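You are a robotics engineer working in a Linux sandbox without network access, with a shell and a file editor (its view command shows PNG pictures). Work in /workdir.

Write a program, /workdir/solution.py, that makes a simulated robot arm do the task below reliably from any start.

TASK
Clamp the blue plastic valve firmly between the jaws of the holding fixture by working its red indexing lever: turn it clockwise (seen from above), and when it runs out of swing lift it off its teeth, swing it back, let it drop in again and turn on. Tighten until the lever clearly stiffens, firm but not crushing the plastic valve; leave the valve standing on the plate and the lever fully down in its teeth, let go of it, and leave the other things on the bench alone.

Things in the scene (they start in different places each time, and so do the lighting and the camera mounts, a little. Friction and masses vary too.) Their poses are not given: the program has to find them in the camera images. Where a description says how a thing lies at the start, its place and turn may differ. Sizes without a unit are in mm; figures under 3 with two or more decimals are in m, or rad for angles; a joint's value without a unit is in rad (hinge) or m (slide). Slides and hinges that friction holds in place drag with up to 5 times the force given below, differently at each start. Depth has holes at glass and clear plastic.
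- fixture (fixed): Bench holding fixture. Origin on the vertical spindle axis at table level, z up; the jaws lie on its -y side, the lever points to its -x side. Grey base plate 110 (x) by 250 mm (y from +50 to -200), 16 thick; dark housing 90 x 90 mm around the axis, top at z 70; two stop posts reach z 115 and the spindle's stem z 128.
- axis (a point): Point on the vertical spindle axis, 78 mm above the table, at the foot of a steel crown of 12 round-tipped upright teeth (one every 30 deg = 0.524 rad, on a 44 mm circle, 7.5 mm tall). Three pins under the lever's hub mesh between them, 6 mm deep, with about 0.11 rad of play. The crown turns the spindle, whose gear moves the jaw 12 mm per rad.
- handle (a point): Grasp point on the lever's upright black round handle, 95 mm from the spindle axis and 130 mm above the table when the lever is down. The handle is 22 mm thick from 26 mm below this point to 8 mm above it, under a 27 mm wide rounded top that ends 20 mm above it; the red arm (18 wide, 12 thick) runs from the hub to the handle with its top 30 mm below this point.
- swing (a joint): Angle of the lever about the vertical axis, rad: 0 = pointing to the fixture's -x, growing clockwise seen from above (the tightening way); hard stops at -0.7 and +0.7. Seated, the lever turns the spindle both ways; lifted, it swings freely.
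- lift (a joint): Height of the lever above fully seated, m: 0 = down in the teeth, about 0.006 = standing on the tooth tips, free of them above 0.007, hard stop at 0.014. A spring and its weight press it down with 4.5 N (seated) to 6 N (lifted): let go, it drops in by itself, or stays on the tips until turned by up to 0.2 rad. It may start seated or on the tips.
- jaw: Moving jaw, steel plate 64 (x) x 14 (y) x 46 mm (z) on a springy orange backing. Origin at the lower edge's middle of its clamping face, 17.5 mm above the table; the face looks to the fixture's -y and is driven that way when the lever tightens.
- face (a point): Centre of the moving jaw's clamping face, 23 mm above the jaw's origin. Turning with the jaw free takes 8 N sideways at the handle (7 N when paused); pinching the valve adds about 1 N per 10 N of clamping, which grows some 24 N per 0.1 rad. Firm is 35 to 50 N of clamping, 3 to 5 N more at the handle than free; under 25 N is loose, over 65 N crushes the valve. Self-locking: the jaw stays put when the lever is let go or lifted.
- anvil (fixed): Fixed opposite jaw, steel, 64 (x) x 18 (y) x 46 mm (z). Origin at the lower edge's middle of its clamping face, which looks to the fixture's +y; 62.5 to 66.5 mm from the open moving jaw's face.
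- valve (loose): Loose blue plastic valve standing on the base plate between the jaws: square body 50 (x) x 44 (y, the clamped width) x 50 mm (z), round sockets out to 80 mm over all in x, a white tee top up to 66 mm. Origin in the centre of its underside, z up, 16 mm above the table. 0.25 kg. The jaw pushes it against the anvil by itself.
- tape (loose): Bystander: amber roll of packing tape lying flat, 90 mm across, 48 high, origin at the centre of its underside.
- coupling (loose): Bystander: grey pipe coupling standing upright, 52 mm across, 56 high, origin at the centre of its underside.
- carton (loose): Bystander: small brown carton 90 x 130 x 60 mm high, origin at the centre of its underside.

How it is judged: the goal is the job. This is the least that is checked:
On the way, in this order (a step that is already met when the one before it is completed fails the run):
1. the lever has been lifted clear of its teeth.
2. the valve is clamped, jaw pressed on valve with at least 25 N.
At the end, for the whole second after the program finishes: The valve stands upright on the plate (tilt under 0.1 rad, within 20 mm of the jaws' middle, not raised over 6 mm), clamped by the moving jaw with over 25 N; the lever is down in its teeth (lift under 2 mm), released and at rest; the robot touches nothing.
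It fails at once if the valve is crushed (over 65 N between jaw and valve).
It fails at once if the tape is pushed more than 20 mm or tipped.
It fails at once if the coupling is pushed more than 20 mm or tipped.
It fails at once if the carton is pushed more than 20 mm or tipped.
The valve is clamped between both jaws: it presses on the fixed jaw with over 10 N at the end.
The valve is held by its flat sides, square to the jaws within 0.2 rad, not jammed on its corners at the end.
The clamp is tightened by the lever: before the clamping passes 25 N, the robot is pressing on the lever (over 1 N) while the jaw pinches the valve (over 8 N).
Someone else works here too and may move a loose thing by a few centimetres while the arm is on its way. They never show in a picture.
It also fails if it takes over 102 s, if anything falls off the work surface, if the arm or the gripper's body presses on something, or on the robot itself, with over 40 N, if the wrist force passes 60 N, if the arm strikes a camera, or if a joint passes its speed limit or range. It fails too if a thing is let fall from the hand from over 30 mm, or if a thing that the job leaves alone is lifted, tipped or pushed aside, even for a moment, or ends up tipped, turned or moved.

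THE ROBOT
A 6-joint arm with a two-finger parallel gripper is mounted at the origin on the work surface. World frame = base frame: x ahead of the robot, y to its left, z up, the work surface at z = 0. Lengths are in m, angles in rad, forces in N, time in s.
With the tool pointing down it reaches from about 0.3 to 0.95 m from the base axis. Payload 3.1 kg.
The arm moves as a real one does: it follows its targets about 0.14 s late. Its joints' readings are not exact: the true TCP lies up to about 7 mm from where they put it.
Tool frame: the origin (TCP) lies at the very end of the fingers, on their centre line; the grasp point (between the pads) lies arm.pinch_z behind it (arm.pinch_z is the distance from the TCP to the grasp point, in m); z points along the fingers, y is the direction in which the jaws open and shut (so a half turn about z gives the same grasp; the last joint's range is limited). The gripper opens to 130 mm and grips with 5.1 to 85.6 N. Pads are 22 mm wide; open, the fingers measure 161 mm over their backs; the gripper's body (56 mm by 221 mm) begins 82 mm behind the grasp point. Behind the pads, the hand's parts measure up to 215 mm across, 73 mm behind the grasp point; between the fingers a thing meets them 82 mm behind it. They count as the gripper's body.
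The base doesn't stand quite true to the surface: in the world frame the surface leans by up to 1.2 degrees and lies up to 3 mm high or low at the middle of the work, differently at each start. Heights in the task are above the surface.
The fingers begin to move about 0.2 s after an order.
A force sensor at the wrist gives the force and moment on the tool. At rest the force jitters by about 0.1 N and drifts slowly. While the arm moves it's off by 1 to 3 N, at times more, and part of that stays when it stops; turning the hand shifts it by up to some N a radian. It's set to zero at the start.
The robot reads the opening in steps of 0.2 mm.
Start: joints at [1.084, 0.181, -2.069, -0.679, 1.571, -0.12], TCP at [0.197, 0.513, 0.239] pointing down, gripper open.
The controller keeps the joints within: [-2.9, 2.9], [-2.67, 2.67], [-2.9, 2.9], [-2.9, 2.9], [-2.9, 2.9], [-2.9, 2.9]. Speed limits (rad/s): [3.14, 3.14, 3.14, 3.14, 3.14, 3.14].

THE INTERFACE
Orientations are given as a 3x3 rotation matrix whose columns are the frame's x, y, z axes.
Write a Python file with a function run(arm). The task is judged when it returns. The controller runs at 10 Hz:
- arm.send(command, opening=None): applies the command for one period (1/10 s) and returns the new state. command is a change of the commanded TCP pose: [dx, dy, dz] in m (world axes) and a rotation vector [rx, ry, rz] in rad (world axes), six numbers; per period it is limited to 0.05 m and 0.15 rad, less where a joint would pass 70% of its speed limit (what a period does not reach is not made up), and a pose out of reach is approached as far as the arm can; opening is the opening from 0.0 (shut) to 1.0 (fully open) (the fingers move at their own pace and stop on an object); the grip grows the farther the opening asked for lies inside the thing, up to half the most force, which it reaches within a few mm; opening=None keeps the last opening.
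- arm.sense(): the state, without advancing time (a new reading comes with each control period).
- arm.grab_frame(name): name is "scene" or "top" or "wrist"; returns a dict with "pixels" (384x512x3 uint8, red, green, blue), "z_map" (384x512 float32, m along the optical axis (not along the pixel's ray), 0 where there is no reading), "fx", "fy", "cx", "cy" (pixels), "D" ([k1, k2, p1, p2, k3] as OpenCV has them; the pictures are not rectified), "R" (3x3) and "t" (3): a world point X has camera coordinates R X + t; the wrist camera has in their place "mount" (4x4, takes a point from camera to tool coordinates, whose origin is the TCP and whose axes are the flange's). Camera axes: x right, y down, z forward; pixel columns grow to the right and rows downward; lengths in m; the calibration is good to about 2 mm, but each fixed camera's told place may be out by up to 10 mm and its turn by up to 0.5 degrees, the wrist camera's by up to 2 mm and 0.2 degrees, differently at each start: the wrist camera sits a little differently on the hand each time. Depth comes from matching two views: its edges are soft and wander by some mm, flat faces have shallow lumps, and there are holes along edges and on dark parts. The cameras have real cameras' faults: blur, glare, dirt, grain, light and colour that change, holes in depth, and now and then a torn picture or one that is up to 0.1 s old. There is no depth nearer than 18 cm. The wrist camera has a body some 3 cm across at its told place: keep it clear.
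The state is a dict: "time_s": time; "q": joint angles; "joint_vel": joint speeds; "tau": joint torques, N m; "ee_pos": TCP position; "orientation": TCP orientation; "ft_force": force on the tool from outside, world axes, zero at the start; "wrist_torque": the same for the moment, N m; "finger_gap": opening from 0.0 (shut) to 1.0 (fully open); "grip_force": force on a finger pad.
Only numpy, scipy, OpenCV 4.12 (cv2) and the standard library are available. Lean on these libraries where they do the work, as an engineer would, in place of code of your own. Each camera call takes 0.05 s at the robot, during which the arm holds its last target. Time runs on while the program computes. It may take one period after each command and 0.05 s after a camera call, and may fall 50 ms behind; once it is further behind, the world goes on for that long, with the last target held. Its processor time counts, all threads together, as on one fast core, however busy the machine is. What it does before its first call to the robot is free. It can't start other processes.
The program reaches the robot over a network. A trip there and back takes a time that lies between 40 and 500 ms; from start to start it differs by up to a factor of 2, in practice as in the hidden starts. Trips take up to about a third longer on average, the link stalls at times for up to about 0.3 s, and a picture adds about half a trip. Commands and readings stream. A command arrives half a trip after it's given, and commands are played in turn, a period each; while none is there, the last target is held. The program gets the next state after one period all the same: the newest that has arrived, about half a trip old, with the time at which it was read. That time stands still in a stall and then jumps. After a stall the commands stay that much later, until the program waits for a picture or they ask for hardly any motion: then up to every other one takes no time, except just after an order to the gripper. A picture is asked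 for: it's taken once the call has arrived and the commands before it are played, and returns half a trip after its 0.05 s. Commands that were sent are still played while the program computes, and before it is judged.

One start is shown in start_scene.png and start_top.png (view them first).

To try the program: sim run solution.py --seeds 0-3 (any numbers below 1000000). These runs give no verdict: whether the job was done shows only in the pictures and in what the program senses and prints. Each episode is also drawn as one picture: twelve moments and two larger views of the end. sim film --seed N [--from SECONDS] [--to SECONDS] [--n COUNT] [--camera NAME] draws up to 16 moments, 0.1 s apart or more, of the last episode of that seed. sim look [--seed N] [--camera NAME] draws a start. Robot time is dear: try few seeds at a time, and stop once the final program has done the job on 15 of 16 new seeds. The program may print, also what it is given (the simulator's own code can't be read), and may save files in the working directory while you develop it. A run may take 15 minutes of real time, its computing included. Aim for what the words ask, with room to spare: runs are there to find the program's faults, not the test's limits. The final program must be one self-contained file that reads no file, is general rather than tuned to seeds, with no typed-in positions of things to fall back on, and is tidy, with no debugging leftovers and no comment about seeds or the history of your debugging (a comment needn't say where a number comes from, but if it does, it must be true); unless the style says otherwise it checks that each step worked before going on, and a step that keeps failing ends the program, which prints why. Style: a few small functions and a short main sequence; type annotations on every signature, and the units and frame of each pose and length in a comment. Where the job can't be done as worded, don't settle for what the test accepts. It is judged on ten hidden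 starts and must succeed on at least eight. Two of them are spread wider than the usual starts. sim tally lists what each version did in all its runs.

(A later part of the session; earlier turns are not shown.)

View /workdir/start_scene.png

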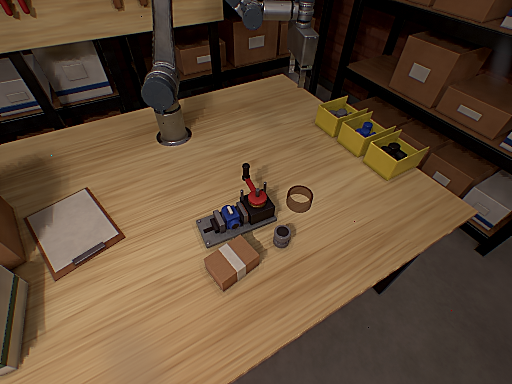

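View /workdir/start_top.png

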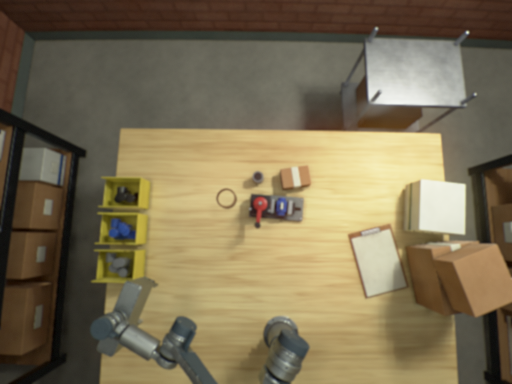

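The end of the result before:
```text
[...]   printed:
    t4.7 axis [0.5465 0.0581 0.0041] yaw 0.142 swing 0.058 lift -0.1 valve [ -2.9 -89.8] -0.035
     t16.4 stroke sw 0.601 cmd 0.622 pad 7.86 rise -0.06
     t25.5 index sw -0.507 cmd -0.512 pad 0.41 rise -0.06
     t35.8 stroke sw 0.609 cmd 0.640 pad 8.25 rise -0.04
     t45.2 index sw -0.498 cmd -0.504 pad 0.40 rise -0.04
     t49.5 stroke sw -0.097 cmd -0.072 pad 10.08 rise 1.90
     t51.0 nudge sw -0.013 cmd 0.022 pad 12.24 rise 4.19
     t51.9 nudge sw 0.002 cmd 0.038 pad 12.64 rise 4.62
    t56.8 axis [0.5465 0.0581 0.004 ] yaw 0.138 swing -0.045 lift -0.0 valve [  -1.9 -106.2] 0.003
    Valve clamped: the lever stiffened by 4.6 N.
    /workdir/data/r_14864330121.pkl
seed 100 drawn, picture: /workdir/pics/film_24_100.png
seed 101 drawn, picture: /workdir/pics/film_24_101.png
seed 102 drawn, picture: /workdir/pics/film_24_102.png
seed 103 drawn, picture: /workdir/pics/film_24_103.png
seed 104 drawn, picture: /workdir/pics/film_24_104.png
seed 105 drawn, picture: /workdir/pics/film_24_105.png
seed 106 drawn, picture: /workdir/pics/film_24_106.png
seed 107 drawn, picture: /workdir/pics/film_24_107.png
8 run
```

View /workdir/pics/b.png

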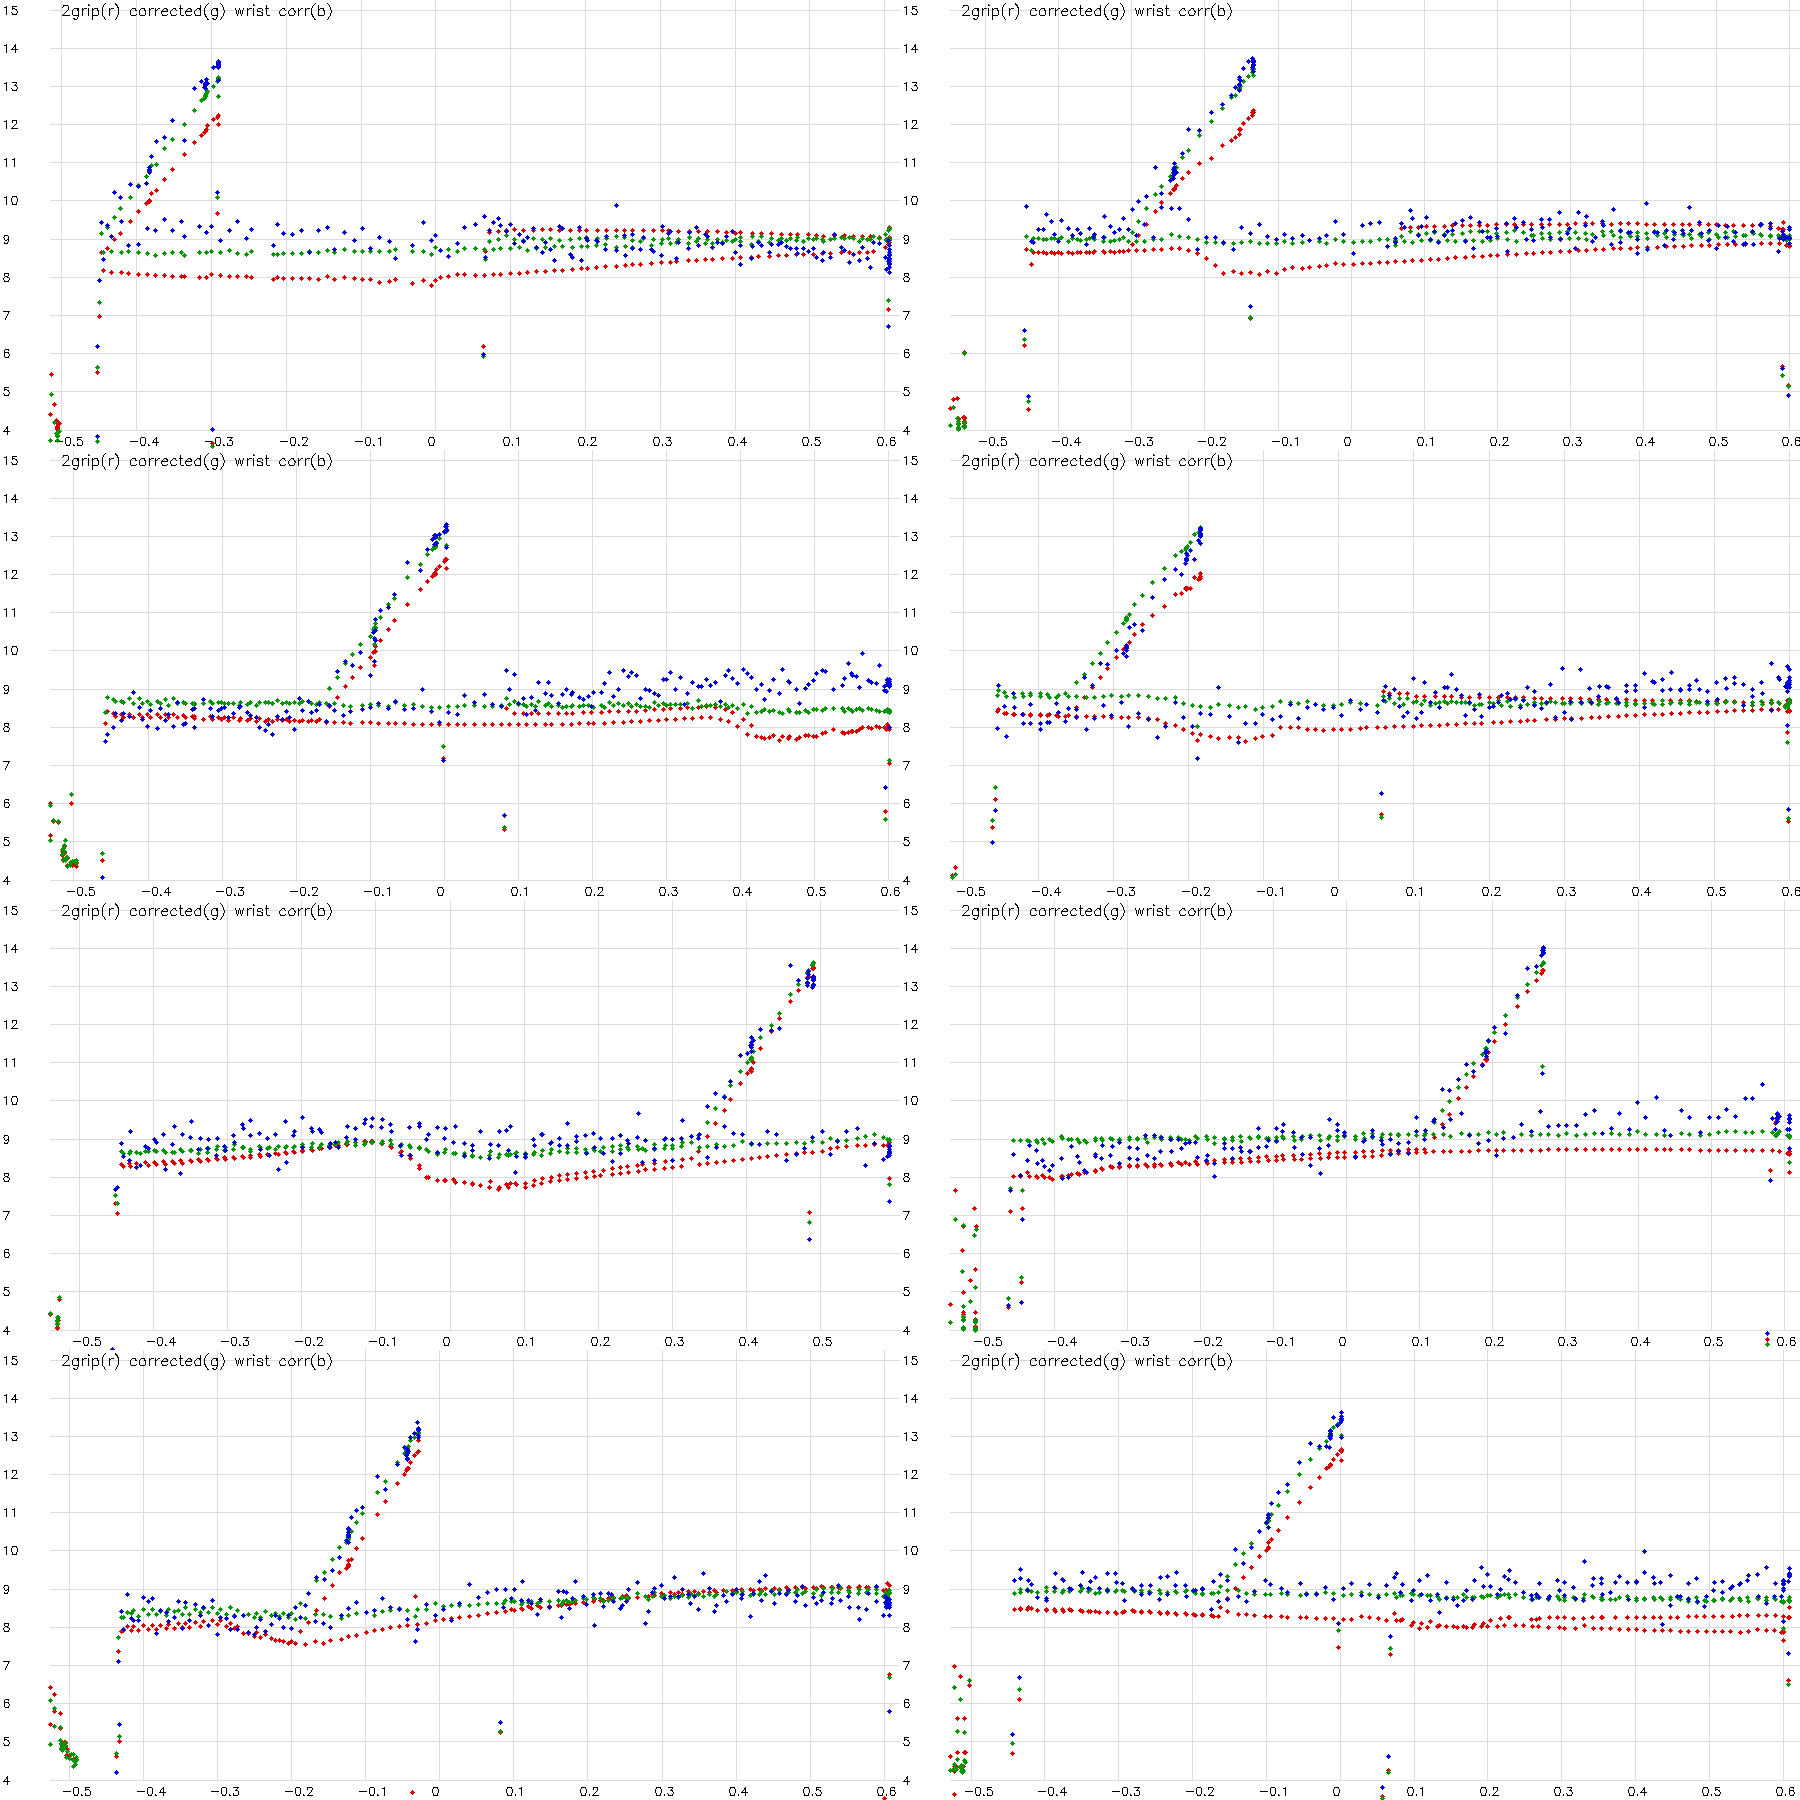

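```bash
cd /workdir; printf '\nSTROKE_END=0.38; SWING_MAX=0.45; PITCH=PITCH/2\n' > dev/str.py; cat solution.py dev/hook.py dev/str.py dev/rec.py > dev/x.py; sim run dev/x.py --seeds 106
```

```text
seed 106: ran (66.24 s, 0.27 s of it while the program computed)
  peaks (forces smoothed over 0.04 s; joint_speed as a share of its limit): {'wrist_N': 16.8, 'joint_speed': 0.25}
  printed:
    t5.0 axis [0.5596 0.0443 0.0042] yaw -0.023 swing -0.572 lift -0.1 valve [ -1.8 -96.2] -0.050
     t20.3 stroke sw 0.422 cmd 0.472 pad 8.38 rise 0.08
     t28.2 index sw -0.183 cmd -0.167 pad 0.08 rise 0.08
     t34.2 stroke sw 0.432 cmd 0.481 pad 8.48 rise -0.01
     t41.9 index sw -0.173 cmd -0.158 pad 0.08 rise -0.01
     t47.8 stroke sw 0.411 cmd 0.466 pad 10.80 rise 2.28
     t55.8 index sw -0.195 cmd -0.179 pad 0.08 rise 2.28
     t57.5 nudge sw -0.111 cmd -0.068 pad 8.71 rise 2.28
     t58.8 nudge sw -0.043 cmd 0.013 pad 11.29 rise 3.88
     t59.7 nudge sw -0.019 cmd 0.040 pad 11.95 rise 4.55
    t64.8 axis [0.5595 0.0442 0.0041] yaw -0.027 swing -0.073 lift 0.0 valve [  -1.5 -105.2] -0.014
    Valve clamped: the lever stiffened by 4.6 N.
    /workdir/data/r_14949835811.pkl
seed 106 drawn, picture: /workdir/pics/film_25_106.png
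1 run
```

```bash
cd /workdir; sim run solution.py --seeds 5000-5007 | tee dev/last.txt; python3 - <<'E'
import cv2,numpy as np,glob
fs=sorted(glob.glob('pics/film_24_*.png'))+sorted(glob.glob('pics/film_*_500?.png'))
T=[]
for f in fs:
    I=cv2.imread(f); T.append(np.hstack([I[60:200,90:250],I[510:650,990:1150],cv2.resize(I[695:975,110:530],(210,140),interpolation=cv2.INTER_AREA)]))
cv2.imwrite('pics/a.png',cv2.resize(np.vstack([np.hstack(T[i:i+2]) for i in range(0,16,2)]),None,fx=1.7,fy=1.7,interpolation=cv2.INTER_CUBIC))
E
sim tally; cat solution.py
```

View /workdir/pics/a.png

```text
seed 5000: ran (57.23 s, 0.31 s of it while the program computed)
  peaks (forces smoothed over 0.04 s; joint_speed as a share of its limit): {'wrist_N': 17.55, 'joint_speed': 0.26}
  printed:
    Valve clamped: the lever stiffened by 4.6 N.
seed 5001: ran (56.88 s, 0.32 s of it while the program computed)
  peaks (forces smoothed over 0.04 s; joint_speed as a share of its limit): {'wrist_N': 15.48, 'joint_speed': 0.24}
  printed:
    Valve clamped: the lever stiffened by 4.6 N.
seed 5002: ran (60.5 s, 0.28 s of it while the program computed)
  peaks (forces smoothed over 0.04 s; joint_speed as a share of its limit): {'wrist_N': 15.23, 'joint_speed': 0.22}
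  printed:
    Valve clamped: the lever stiffened by 4.7 N.
seed 5003: ran (58.41 s, 0.27 s of it while the program computed)
  peaks (forces smoothed over 0.04 s; joint_speed as a share of its limit): {'wrist_N': 19.17, 'joint_speed': 0.26}
  printed:
    Valve clamped: the lever stiffened by 4.6 N.
seed 5004: ran (58.24 s, 0.26 s of it while the program computed)
  peaks (forces smoothed over 0.04 s; joint_speed as a share of its limit): {'wrist_N': 17.95, 'joint_speed': 0.23}
  printed:
    Valve clamped: the lever stiffened by 4.6 N.
seed 5005: ran (57.89 s, 0.31 s of it while the program computed)
  peaks (forces smoothed over 0.04 s; joint_speed as a share of its limit): {'wrist_N': 18.72, 'joint_speed': 0.23}
  printed:
    Valve clamped: the lever stiffened by 4.6 N.
seed 5006: ran (59.64 s, 0.34 s of it while the program computed)
  peaks (forces smoothed over 0.04 s; joint_speed as a share of its limit): {'wrist_N': 18.59, 'joint_speed': 0.26}
  printed:
    Valve clamped: the lever stiffened by 4.6 N.
seed 5007: ran (63.18 s, 0.28 s of it while the program computed)
  peaks (forces smoothed over 0.04 s; joint_speed as a share of its limit): {'wrist_N': 13.85, 'joint_speed': 0.34}
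  printed:
    Valve clamped: the lever stiffened by 4.7 N.
seed 5000 drawn, picture: /workdir/pics/film_33_5000.png
seed 5001 drawn, picture: /workdir/pics/film_33_5001.png
seed 5002 drawn, picture: /workdir/pics/film_33_5002.png
seed 5003 drawn, picture: /workdir/pics/film_33_5003.png
seed 5004 drawn, picture: /workdir/pics/film_33_5004.png
seed 5005 drawn, picture: /workdir/pics/film_33_5005.png
seed 5006 drawn, picture: /workdir/pics/film_33_5006.png
seed 5007 drawn, picture: /workdir/pics/film_33_5007.png
8 run
version 1, dev/cap.py: 4 runs, on seeds 0-3; peak wrist force 0 N, highest fall 0 mm, largest shift of a thing to be left alone 0 mm
version 2, dev/cap2.py: 3 runs, on seeds 7-9; peak wrist force 4 N, highest fall 0 mm, largest shift of a thing to be left alone 0 mm
version 3, dev/x.py: 2 runs, on seeds 7-8; peak wrist force 18 N, highest fall 0 mm, largest shift of a thing to be left alone 0 mm
version 4, dev/x.py: 4 runs, on seeds 0-3; peak wrist force 18 N, highest fall 0 mm, largest shift of a thing to be left alone 0 mm
version 5, dev/x.py: 2 runs, on seeds 1,8; peak wrist force 14 N, highest fall 0 mm, largest shift of a thing to be left alone 0 mm
version 6, dev/x.py: 1 runs, on seeds 1; peak wrist force 16 N, highest fall 0 mm, largest shift of a thing to be left alone 0 mm
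version 7, dev/x.py: 8 runs, on seeds 100-107; peak wrist force 17 N, highest fall 0 mm, largest shift of a thing to be left alone 0 mm
version 8, dev/x.py: 1 runs, on seeds 106; peak wrist force 17 N, highest fall 0 mm, largest shift of a thing to be left alone 0 mm
version 9, solution.py as it stands: 8 runs, on seeds 5000-5007; peak wrist force 19 N, highest fall 0 mm, largest shift of a thing to be left alone 0 mm
"""Clamp the valve in the holding fixture by working the fixture's indexing lever.

The lever is pushed with the fingers a little apart, so that one pad carries the whole push
and its force reading shows the lever stiffening.  The handle is gripped only to lift it.

Units: m, rad, N, s.  A pose is a 4x4 matrix; a "world pose" takes points to the world frame.
  world    the robot's base frame
  fixture  origin on the spindle axis at table level, z up, the jaws on its -y side
  tool     origin at the TCP, z along the fingers, y along the opening
"""
from __future__ import annotations

from dataclasses import dataclass
from typing import Any

import cv2
import numpy as np
from scipy.optimize import least_squares
from scipy.spatial.transform import Rotation

Array = np.ndarray

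PERIOD = 0.1            # s, control period
DEADLINE = 92.0         # s, after which no new move of the lever is begun
FORCE_LIMIT = 45.0      # N at the wrist

# Distances between the pads, m.
FULL_GAP = 0.130
CLEAR_GAP = 0.060       # passes over the handle's top
LOOSE_GAP = 0.024       # round the handle, touching it on one side only
GRIP_GAP = 0.020        # grips the handle
TEE_GAP = 0.030         # passes over the valve's tee top

# The fixture; heights are above the table.
LEVER_RADIUS = 0.095    # m, spindle axis to handle
HANDLE_RADIUS = 0.011   # m
ARM_TOP = 0.100         # m, top of the seated lever's red arm and hub
HUB_RADIUS = 0.030      # m
HUB_RIM_DROP = 0.008    # m, from the hub's top down to its rim
VALVE_TOP = 0.066       # m, top of the valve's square body
TEE_TOP = 0.082         # m, top of the valve's tee
PITCH = np.pi / 6       # rad, tooth to tooth
PLAY = 0.11             # rad, of the pins between the teeth

# Working the lever.
TIP_HEIGHT = 0.107      # m above the table, TCP with the pads on the seated handle
LIFT = 0.0105           # m, midway between free of the teeth and the upper stop
HOVER = 0.065           # m of lift that takes the fingertips over the handle's top
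STROKE_END = 0.56       # rad of swing at which a steady stroke is ended
SWING_MAX = 0.63        # rad of swing, short of the hard stop
TURN_SPEED = 0.12       # rad/s, slow enough to stop well short of crushing
MAX_INDEXES = 4
ENGAGED = 4.0           # N at the handle: the pins bear on the teeth
ONSET = 1.0             # N over the free-turning push: the jaw pinches the valve
FIRM = 4.7              # N over the free-turning push: about 40 N of clamping
FIRM_TOLERANCE = 0.25   # N
STIFFENING = 30.0       # N at the handle per rad when pinching, rounded up


class Failure(Exception):
    """A step did not work; the message says why."""


# ---------------------------------------------------------------- geometry

def make_pose(rotation: Array, position: Any) -> Array:
    """Pose from a 3x3 rotation and a position (m)."""
    pose = np.eye(4)
    pose[:3, :3], pose[:3, 3] = rotation, position
    return pose


def yawed(yaw: float, position: Any) -> Array:
    """Pose at `position` (m), turned by `yaw` (rad) about z."""
    return make_pose(Rotation.from_euler("z", yaw).as_matrix(), position)


def pointing_down(yaw: float, position: Any) -> Array:
    """Tool pose at `position` (m), fingers down, its x axis turned by `yaw` (rad) about z."""
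    return yawed(yaw, position) @ np.diag([1.0, -1.0, -1.0, 1.0])


def raised(pose: Array, height: float) -> Array:
    """The world pose `pose`, moved up by `height` (m)."""
    return yawed(0.0, [0.0, 0.0, height]) @ pose


def into(frame: Array, points: Array) -> Array:
    """World `points` (..., 3; m) expressed in the frame whose world pose is `frame`."""
    return (points - frame[:3, 3]) @ frame[:3, :3]


def eased(duration: float) -> Array:
    """Shares from 0 to 1, one per period, of a smooth move that takes `duration` (s)."""
    count = max(3, int(np.ceil(duration / PERIOD)))
    return (1 - np.cos(np.pi * np.arange(1, count + 1) / count)) / 2


# ---------------------------------------------------------------- robot

class Robot:
    """The arm, driven by world poses of the tool and watched for too much force."""

    def __init__(self, arm: Any) -> None:
        self.arm = arm
        self.state = arm.sense()
        self.target = self.pose()   # world pose last commanded
        self.fresh = True           # False while the link stalls
        self.guarded = True

    def pose(self) -> Array:
        """Measured world pose of the tool."""
        return make_pose(self.state["orientation"], self.state["ee_pos"])

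    def force(self) -> Array:
        """Force on the tool, N, tool axes, with the sensor's offset."""
        return self.state["ft_force"] @ self.state["orientation"]

    def step(self, target: Array, gap: float | None = None) -> None:
        """Command a world pose of the tool, and a pad distance (m), for one period."""
        turn = Rotation.from_matrix(target[:3, :3] @ self.target[:3, :3].T).as_rotvec()
        command = np.r_[target[:3, 3] - self.target[:3, 3], turn]
        before = self.state["time_s"]
        self.state = self.arm.send(command, None if gap is None else gap / FULL_GAP)
        self.target, self.fresh = target, self.state["time_s"] > before
        if self.guarded and np.linalg.norm(self.force()) > FORCE_LIMIT:
            raise Failure("the force at the wrist is too high")

    def settle(self, gap: float | None = None) -> None:
        """Order a pad distance (m), if given, and wait until arm and fingers read at rest."""
        start = self.state["time_s"]
        self.step(self.target, gap)
        for _ in range(25):
            pose, opening = self.pose(), self.state["finger_gap"]
            self.step(self.target)
            still = (np.abs(self.pose() - pose)[:3, 3].max() < 0.0002
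                     and abs(self.state["finger_gap"] - opening) < 0.003)
            if still and self.fresh and self.state["time_s"] - start > (0.6 if gap is None else 0.8):
                return

    def move(self, goal: Array, speed: float, gap: float | None = None,
             max_push: float = np.inf) -> None:
        """Go straight to a world pose at a mean `speed` (m/s); fail on meeting `max_push` (N)."""
        start, force = self.target, self.force()
        shift = goal[:3, 3] - start[:3, 3]
        turn = Rotation.from_matrix(goal[:3, :3] @ start[:3, :3].T).as_rotvec()
        for share in eased(max(np.linalg.norm(shift) / speed, np.linalg.norm(turn) / 0.6)):
            rotation = Rotation.from_rotvec(share * turn).as_matrix() @ start[:3, :3]
            self.step(make_pose(rotation, start[:3, 3] + share * shift), gap)
            gap = None
            if np.linalg.norm(self.force() - force) > max_push:
                raise Failure("the fingers ran into something")

    def let_go(self, gap: float, height: float) -> None:
        """Open to `gap` (m) and draw the fingers straight up by `height` (m), come what may."""
        self.guarded = False
        self.settle(gap)
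        self.move(raised(self.target, height), 0.08)
        self.guarded = True


# ---------------------------------------------------------------- vision

@dataclass
class View:
    """One picture, with each pixel's geometry in the world frame."""
    red: Array      # mask
    blue: Array     # mask
    glare: Array    # mask
    eye: Array      # m, the camera's centre
    rays: Array     # direction through each pixel
    points: Array   # m, NaN where there is no depth

    def on_level(self, frame: Array, pixels: Any, height: float) -> Array:
        """Where the rays of `pixels` meet z = `height` (m) of `frame`: xy in that frame, m."""
        eye, rays = into(frame, self.eye), self.rays[pixels] @ frame[:3, :3]
        return eye[:2] + rays[:, :2] * (height - eye[2]) / rays[:, 2:]


@dataclass
class Survey:
    """What the wrist camera tells about the fixture."""
    fixture: Array      # world pose
    swing: float        # rad
    lift: float         # m
    valve: Array        # m, xy of its centre in the fixture frame
    valve_turn: float   # rad, from square to the jaws


def look(robot: Robot, camera: str) -> View:
    """Take a picture; for the wrist camera the arm must be at rest."""
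    shot = robot.arm.grab_frame(camera)
    robot.state = robot.arm.sense()
    if "mount" in shot:
        pose = robot.pose() @ shot["mount"]
    else:
        pose = np.linalg.inv(make_pose(shot["R"], shot["t"]))
    depth = np.where(shot["z_map"] > 0, shot["z_map"], np.nan)
    matrix = np.array([[shot["fx"], 0, shot["cx"]], [0, shot["fy"], shot["cy"]], [0, 0, 1]])
    pixels = np.dstack(np.indices(depth.shape, dtype=np.float32)[::-1]).reshape(-1, 1, 2)
    flat = cv2.undistortPoints(pixels, matrix, np.asarray(shot["D"])).reshape(*depth.shape, 2)
    rays = np.dstack([flat, np.ones(depth.shape)]) @ pose[:3, :3].T
    r, g, b = cv2.split(cv2.GaussianBlur(shot["pixels"].astype(np.float32), (3, 3), 0))
    return View(red=(r > 1.6 * g + 5) & (r > 1.35 * b + 5) & (r - g > 2.5 * (g - b)),
                blue=(b > 1.4 * r + 5) & (b > 1.15 * g), glare=r > 180,
                eye=pose[:3, 3], rays=rays, points=pose[:3, 3] + rays * depth[..., None])


def largest_blob(mask: Array, least: int, name: str) -> Array:
    """The largest connected part of `mask`, which must have `least` pixels."""
    closed = cv2.morphologyEx(mask.astype(np.uint8), cv2.MORPH_CLOSE, np.ones((3, 3), np.uint8))
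    count, labels, stats, _ = cv2.connectedComponentsWithStats(closed)
    areas = stats[1:, cv2.CC_STAT_AREA]
    if count < 2 or areas.max() < least:
        raise Failure(f"cannot see the {name}")
    return labels == 1 + areas.argmax()


def rough_fixture(view: View) -> Array:
    """World pose of the fixture to a few cm, from a fixed camera's view of lever and valve."""
    xy, z = view.points[..., :2], view.points[..., 2]
    in_reach = (np.linalg.norm(xy, axis=-1) < 1.05) & (z > 0.05) & (z < 0.16)
    lever = largest_blob(view.red & in_reach, 40, "red lever")
    inset = cv2.distanceTransform(lever.astype(np.uint8), cv2.DIST_L2, 3)
    hub = np.nanmedian(xy[inset > 0.6 * inset.max()], axis=0)
    near = (np.linalg.norm(xy - hub, axis=-1) < 0.16) & (z < 0.12)
    dx, dy = np.nanmedian(xy[largest_blob(view.blue & near, 15, "blue valve")], axis=0) - hub
    return yawed(np.arctan2(dx, -dy), [*hub, 0.0])


def table_frame(view: View, near: Array) -> Array:
    """The world pose `near`, dropped onto the table top and leaning with it."""
    points = into(near, view.points[::3, ::3].reshape(-1, 3))
    points = points[np.abs(points[:, 2]) < 0.03]
    if len(points) < 2000:
        raise Failure("cannot see the table")
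    terms = np.c_[points[:, :2], np.ones(len(points))]
    plane = np.array([0.0, 0.0, np.percentile(points[:, 2], 35)])
    for band in (0.008, 0.005, 0.003, 0.002, 0.002):    # m
        on = np.abs(points[:, 2] - terms @ plane) < band
        plane = np.linalg.lstsq(terms[on], points[on, 2], rcond=None)[0]
    lean = Rotation.from_rotvec([plane[1], -plane[0], 0.0]).as_matrix()
    return near @ make_pose(lean, [0.0, 0.0, plane[2]])


def outline(mask: Array) -> Array:
    """The longest outer contour of `mask`, as OpenCV gives it."""
    contours, _ = cv2.findContours(mask.astype(np.uint8), cv2.RETR_EXTERNAL, cv2.CHAIN_APPROX_NONE)
    return max(contours, key=len)


def find_lever(view: View, table: Array) -> tuple[Array, Array, float]:
    """Spindle axis (xy, m), direction of the lever (xy) and its lift (m), in the frame `table`."""
    points = into(table, view.points)
    xy, z = points[..., :2], points[..., 2]
    # Depth finds the hub and its height; the picture, with its sharper edges, places its rim.
    lever = largest_blob((z > 0.087) & (np.linalg.norm(xy, axis=-1) < 0.13), 3000, "lever")
    filled = cv2.fillPoly(np.zeros(z.shape, np.uint8), [outline(lever)], 1)
    inset = cv2.distanceTransform(filled, cv2.DIST_L2, 5)
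    guess = view.on_level(table, inset == inset.max(), ARM_TOP).mean(axis=0)
    radius = np.linalg.norm(xy - guess, axis=-1)
    flat_top = lever & (np.abs(radius - 0.015) < 0.004)
    if flat_top.sum() < 100:
        raise Failure("no depth on the lever's hub")
    top = float(np.median(z[flat_top]))
    near = cv2.dilate(filled, np.ones((11, 11), np.uint8)) > 0
    hub = largest_blob((view.red & near) | (view.glare & (inset > 0)), 3000, "red hub")
    columns, rows = outline(hub)[:, 0].T
    rim = view.on_level(table, (rows, columns), top - HUB_RIM_DROP)
    rim = rim[np.abs(np.linalg.norm(rim - guess, axis=1) - HUB_RADIUS) < 0.007]
    circle = least_squares(lambda c: np.linalg.norm(rim - c[:2], axis=1) - c[2],
                           [*guess, HUB_RADIUS], loss="cauchy", f_scale=0.0005)
    arm = xy[lever & (np.abs(radius - 0.055) < 0.015) & (np.abs(z - top) < 0.003)]
    on_rim = np.sum(np.abs(circle.fun) < 0.001)
    if abs(circle.x[2] - HUB_RADIUS) > 0.003 or on_rim < 100 or len(arm) < 200:
        raise Failure("the lever's outline does not fit")
    return circle.x[:2], arm.mean(axis=0) - circle.x[:2], top - ARM_TOP


def plate_yaw(view: View, centred: Array) -> float:
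    """Turn (rad) of the base plate in the frame `centred`, whose origin is on the spindle axis."""
    points = into(centred, view.points[::2, ::2].reshape(-1, 3))
    radius = np.linalg.norm(points[:, :2], axis=1)
    x, y, z = points[(radius > 0.08) & (radius < 0.195) & (points[:, 2] < 0.025)].T
    vote = np.clip(z / 0.008 - 1, -1, 1)    # +1 at the plate's height, -1 on the table
    yaws = np.arange(-0.6, 0.6, 0.004)
    scores = [vote[(np.abs(x * c + y * s) < 0.055) & (y * c - x * s < 0)].sum()
              for c, s in zip(np.cos(yaws), np.sin(yaws))]
    if max(scores) < 500:
        raise Failure("cannot see the base plate")
    return float(yaws[np.argmax(scores)])


def find_valve(view: View, fixture: Array) -> tuple[Array, float]:
    """Centre (xy, m) and turn (rad) of the upright valve's square top, in the fixture frame."""
    level = np.abs(into(fixture, view.points)[..., 2] - VALVE_TOP) < 0.004
    top = largest_blob(view.blue & level, 500, "valve standing on the plate")
    corners = view.on_level(fixture, top, VALVE_TOP).astype(np.float32)
    centre, _, degrees = cv2.minAreaRect(corners)
    return np.array(centre), float(np.radians((degrees + 45) % 90 - 45))


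def measure(view: View, guess: Array) -> Survey:
    """Fixture, lever and valve in one wrist view, given a rough world pose of the fixture."""
    table = table_frame(view, guess)
    axis, arm, lift = find_lever(view, table)
    centred = table @ yawed(0.0, [*axis, 0.0])
    yaw = plate_yaw(view, centred)
    fixture = centred @ yawed(yaw, [0.0, 0.0, 0.0])
    swing = float(np.arctan2(arm[1], -arm[0]) + yaw)
    return Survey(fixture, swing, lift, *find_valve(view, fixture))


def locate(robot: Robot) -> Array:
    """Rough world pose of the fixture, from whichever fixed camera sees it."""
    for camera in ("top", "scene") * 3:
        try:
            return rough_fixture(look(robot, camera))
        except Failure as failure:
            reason = failure
    raise reason


def survey(robot: Robot, guess: Array) -> Survey:
    """Hover over the fixture, roughly at the world pose `guess`, until two wrist views agree."""
    reason, last = Failure("the wrist camera's views do not agree"), None
    for x, y in ((-0.04, -0.05), (-0.02, -0.03), (-0.06, -0.07)):   # m, TCP in the fixture frame
        robot.move(guess @ pointing_down(0.0, [x, y, 0.25]), 0.2, FULL_GAP)
        robot.settle()
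        robot.target = robot.pose()     # take out the offset between command and reading
        for _ in range(3):
            try:
                seen = measure(look(robot, "wrist"), guess)
            except Failure as failure:
                reason = failure
                continue
            if (last and np.linalg.norm((seen.fixture - last.fixture)[:3, 3]) < 0.0015
                    and abs(seen.swing - last.swing) < 0.03 and abs(seen.lift - last.lift) < 0.001):
                return seen
            last = seen
    raise reason


# ---------------------------------------------------------------- the lever

class Lever:
    """The hand on the lever's handle, and what it has felt there."""

    def __init__(self, robot: Robot, seen: Survey) -> None:
        self.robot = robot
        self.fixture = seen.fixture         # world pose
        self.command = seen.swing           # rad, swing commanded; leads the lever under load
        self.engaged: float | None = None   # rad, swing at which this stroke met the teeth
        self.free: list[tuple[float, float]] = []   # (swing, rad; push, N) with the jaw free
        self.rise = 0.0                     # N, of the push over the free-turning push

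    def hand_pose(self, lift: float = 0.0) -> Array:
        """World pose of the tool at the commanded swing, raised by `lift` (m); x faces the axis."""
        x, y = LEVER_RADIUS * np.array([-np.cos(self.command), np.sin(self.command)])
        return self.fixture @ pointing_down(-self.command, [x, y, TIP_HEIGHT + lift])

    def swing(self) -> float:
        """Measured swing of the hand about the spindle axis, rad."""
        x, y, _ = into(self.fixture, self.robot.state["ee_pos"])
        return float(np.arctan2(y, -x))

    def pad_force(self) -> float:
        """Force on the one pad that pushes, N; the gripper reports half of it."""
        return 2 * self.robot.state["grip_force"]

    def feel(self) -> None:
        """Update the free-turning push and the rise over it from the latest reading."""
        swing = self.swing()
        if self.pad_force() < ENGAGED:
            self.engaged = None
            return
        if self.engaged is None:
            self.engaged = swing
        turning = swing > self.engaged + 0.025
        # Friction along the pad acts on the handle's side, so it too has a moment about the axis.
        push = self.pad_force() + self.robot.force()[0] * HANDLE_RADIUS / LEVER_RADIUS
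        # The free-turning push varies a little with the swing: compare with the nearest samples.
        nearest = sorted((abs(at - swing), free) for at, free in self.free if abs(at - swing) < 0.4)
        if len(nearest) >= 5:
            rise = push - float(np.median([free for _, free in nearest[:15]]))
            self.rise = rise if turning else max(rise, self.rise)
        if turning and self.rise < ONSET and (not self.free or abs(swing - self.free[-1][0]) > 0.005):
            self.free.append((swing, push))

    def sweep(self, swing: float, speed: float, lift: float = 0.0) -> None:
        """Carry the hand round to `swing` (rad) at a mean `speed` (rad/s), raised by `lift` (m)."""
        start = self.command
        for share in eased(abs(swing - start) / speed):
            self.command = start + share * (swing - start)
            self.robot.step(self.hand_pose(lift))
        self.robot.settle()

    def grip(self) -> None:
        """Close the fingers and check that they hold the handle."""
        self.robot.settle(GRIP_GAP)
        gap = self.robot.state["finger_gap"] * FULL_GAP
        if self.robot.state["grip_force"] < 10.0 or gap > 0.029:
            raise Failure("the fingers do not hold the handle")

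    def loosen(self) -> None:
        """Ease the grip and lower the hand, so that the lever can drop into its teeth."""
        self.robot.settle(LOOSE_GAP)
        self.robot.move(self.hand_pose(), 0.015)
        self.robot.settle()
        self.engaged = None

    def take(self, lift: float) -> None:
        """Put the fingers loosely round the handle, which stands `lift` (m) above seated."""
        self.robot.move(self.hand_pose(HOVER), 0.1, CLEAR_GAP)
        self.robot.settle()
        self.robot.move(self.hand_pose(lift), 0.04, max_push=12.0)
        self.grip()
        self.loosen()

    def stroke(self) -> None:
        """Turn steadily clockwise until the lever begins to stiffen or runs out of swing."""
        while self.rise < ONSET and self.swing() < STROKE_END:
            if self.robot.fresh:
                self.command += TURN_SPEED * PERIOD
            self.robot.step(self.hand_pose())
            self.feel()
        self.robot.settle()
        self.feel()

    def nudge(self, angle: float) -> None:
        """Turn on by `angle` (rad), a little more while slack remains, and feel the result."""
        slack = 0.03 if self.pad_force() < ENGAGED else 0.0
        self.sweep(self.command + angle + slack, TURN_SPEED)
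        self.feel()

    def unload(self) -> None:
        """Back off until the pins stand in the middle of their play."""
        clearance = (LOOSE_GAP / 2 - HANDLE_RADIUS) / LEVER_RADIUS
        self.sweep(self.swing() - clearance - PLAY / 2, 0.2)

    def index(self) -> None:
        """Lift the lever off its teeth, swing it back by two of them and let it drop in."""
        self.unload()
        for _ in range(2):
            unloaded = self.robot.force()[2]
            self.grip()
            self.robot.move(self.hand_pose(LIFT), 0.015)
            self.robot.settle()
            lift = into(self.fixture, self.robot.state["ee_pos"])[2] - TIP_HEIGHT
            if lift > 0.008 and self.robot.force()[2] - unloaded > 3.0:
                self.sweep(self.command - 2 * PITCH, 0.4, LIFT)
                self.loosen()
                return
            self.loosen()
        raise Failure("the lever does not lift off its teeth")


def tighten(lever: Lever) -> None:
    """Work the lever until it has stiffened to a firm clamp."""
    indexes = 0
    while lever.rise < FIRM - FIRM_TOLERANCE:
        remaining = (FIRM - lever.rise) / STIFFENING    # rad
        if lever.robot.state["time_s"] > DEADLINE:
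            raise Failure("out of time")
        if lever.rise < ONSET and lever.swing() < STROKE_END:
            lever.stroke()
        elif lever.rise >= ONSET and lever.swing() + remaining < SWING_MAX:
            lever.nudge(remaining)
        elif indexes < MAX_INDEXES:
            lever.index()
            indexes += 1
        else:
            raise Failure("the lever does not stiffen")


# ---------------------------------------------------------------- the valve

def carry_valve(robot: Robot, seen: Survey, x: float) -> None:
    """Take the valve by its tee top and stand it square at `x` (m, fixture frame)."""
    height = TEE_TOP - 0.007    # m above the table, of the TCP
    pick = seen.fixture @ pointing_down(seen.valve_turn, [*seen.valve, height])
    place = seen.fixture @ pointing_down(0.0, [x, seen.valve[1], height])
    robot.move(raised(pick, 0.1), 0.1, TEE_GAP)
    robot.settle()
    try:
        robot.move(pick, 0.05, max_push=12.0)
        robot.settle(0.0)
        if robot.state["grip_force"] > 10.0:
            for pose in (raised(pick, 0.002), raised(place, 0.002), place):
                robot.move(pose, 0.03, max_push=25.0)
            robot.settle()
    finally:
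        robot.let_go(TEE_GAP, 0.1)


def centre_valve(robot: Robot, seen: Survey) -> Survey:
    """Put the valve back at the jaws' middle if it has been moved; returns the latest survey."""
    tries = 0
    while abs(seen.valve[0]) > 0.012 or abs(seen.valve_turn) > 0.25:
        if tries == 2:
            raise Failure("the valve cannot be put at the jaws' middle")
        carry_valve(robot, seen, 0.0)
        seen, tries = survey(robot, seen.fixture), tries + 1
    return seen


# ---------------------------------------------------------------- the job

def clamp(robot: Robot, seen: Survey) -> float:
    """Take the lever, tighten and let go; returns how much the lever stiffened, N."""
    lever = Lever(robot, seen)
    try:
        lever.take(seen.lift)
        tighten(lever)
        lever.unload()
    finally:
        robot.let_go(CLEAR_GAP, HOVER)
    return lever.rise


def check_result(seen: Survey) -> None:
    """Fail unless the valve stands square at the jaws' middle and the lever is down."""
    if abs(seen.valve[0]) > 0.02 or abs(seen.valve_turn) > 0.2:
        raise Failure("the valve is not square at the jaws' middle")
    if seen.lift > 0.002:
        raise Failure("the lever is not down in its teeth")


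def run(arm: Any) -> None:
    """Find the fixture, clamp the valve and check the result."""
    robot = Robot(arm)
    try:
        seen = centre_valve(robot, survey(robot, locate(robot)))
        rise = clamp(robot, seen)
        check_result(survey(robot, seen.fixture))
        print(f"Valve clamped: the lever stiffened by {rise:.1f} N.")
    except Failure as failure:
        print(f"Stopped: {failure}.")
```

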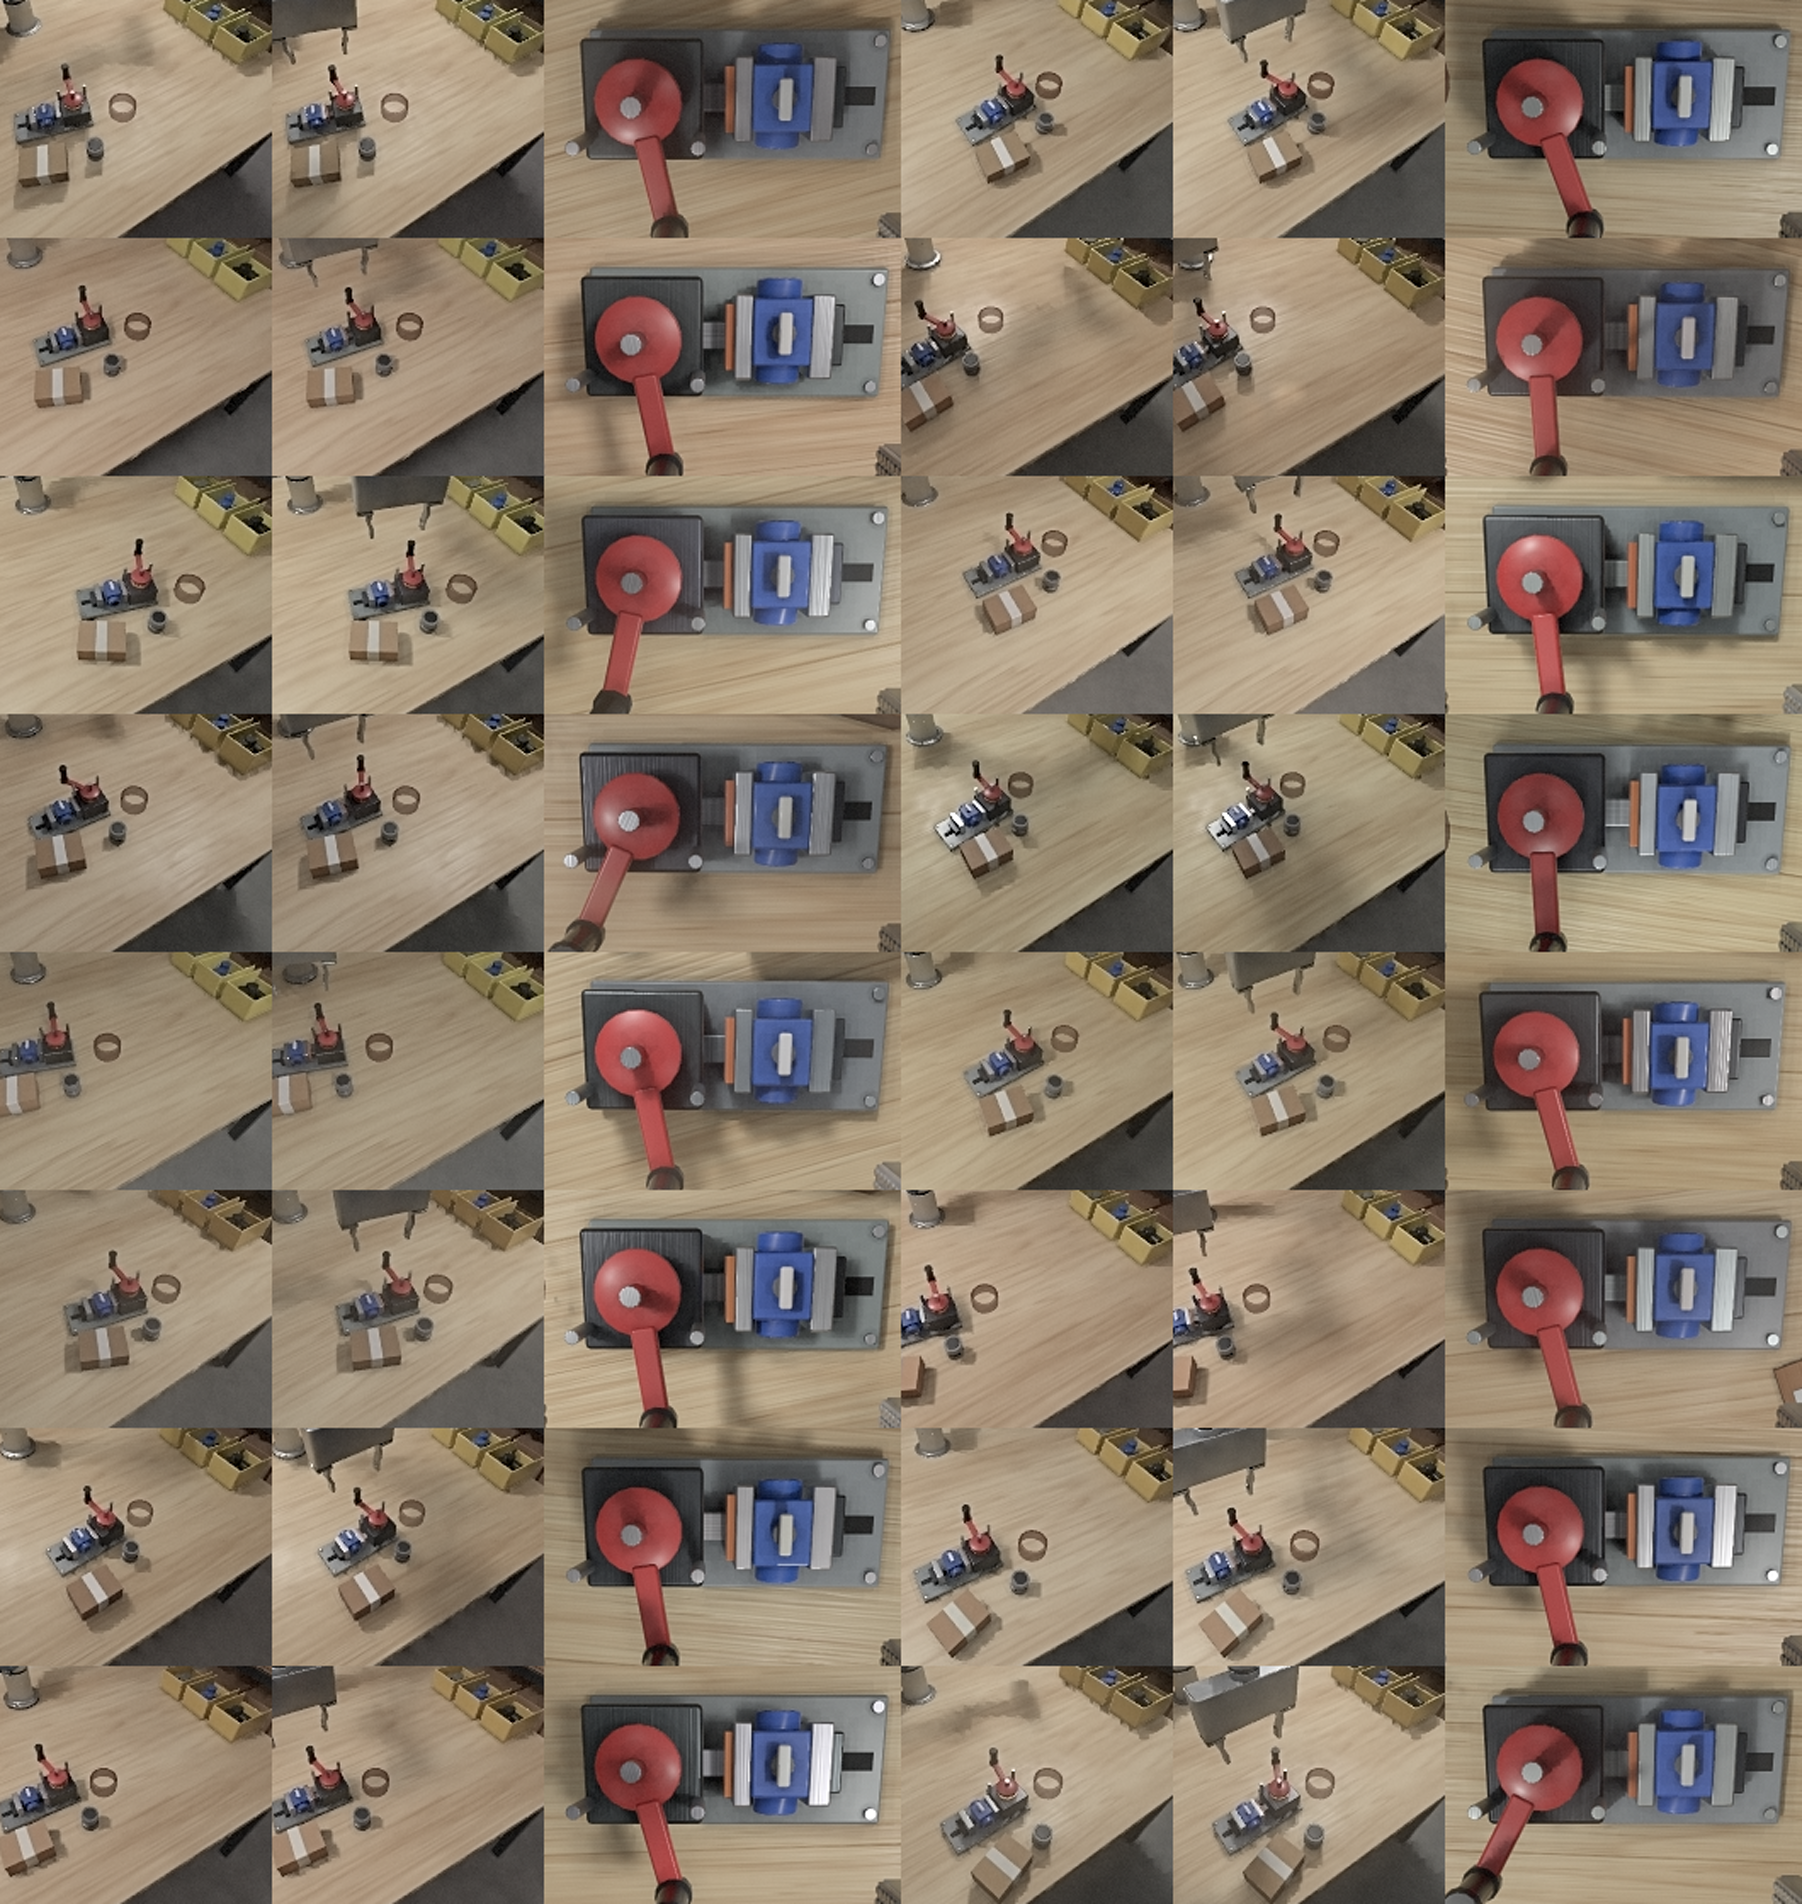

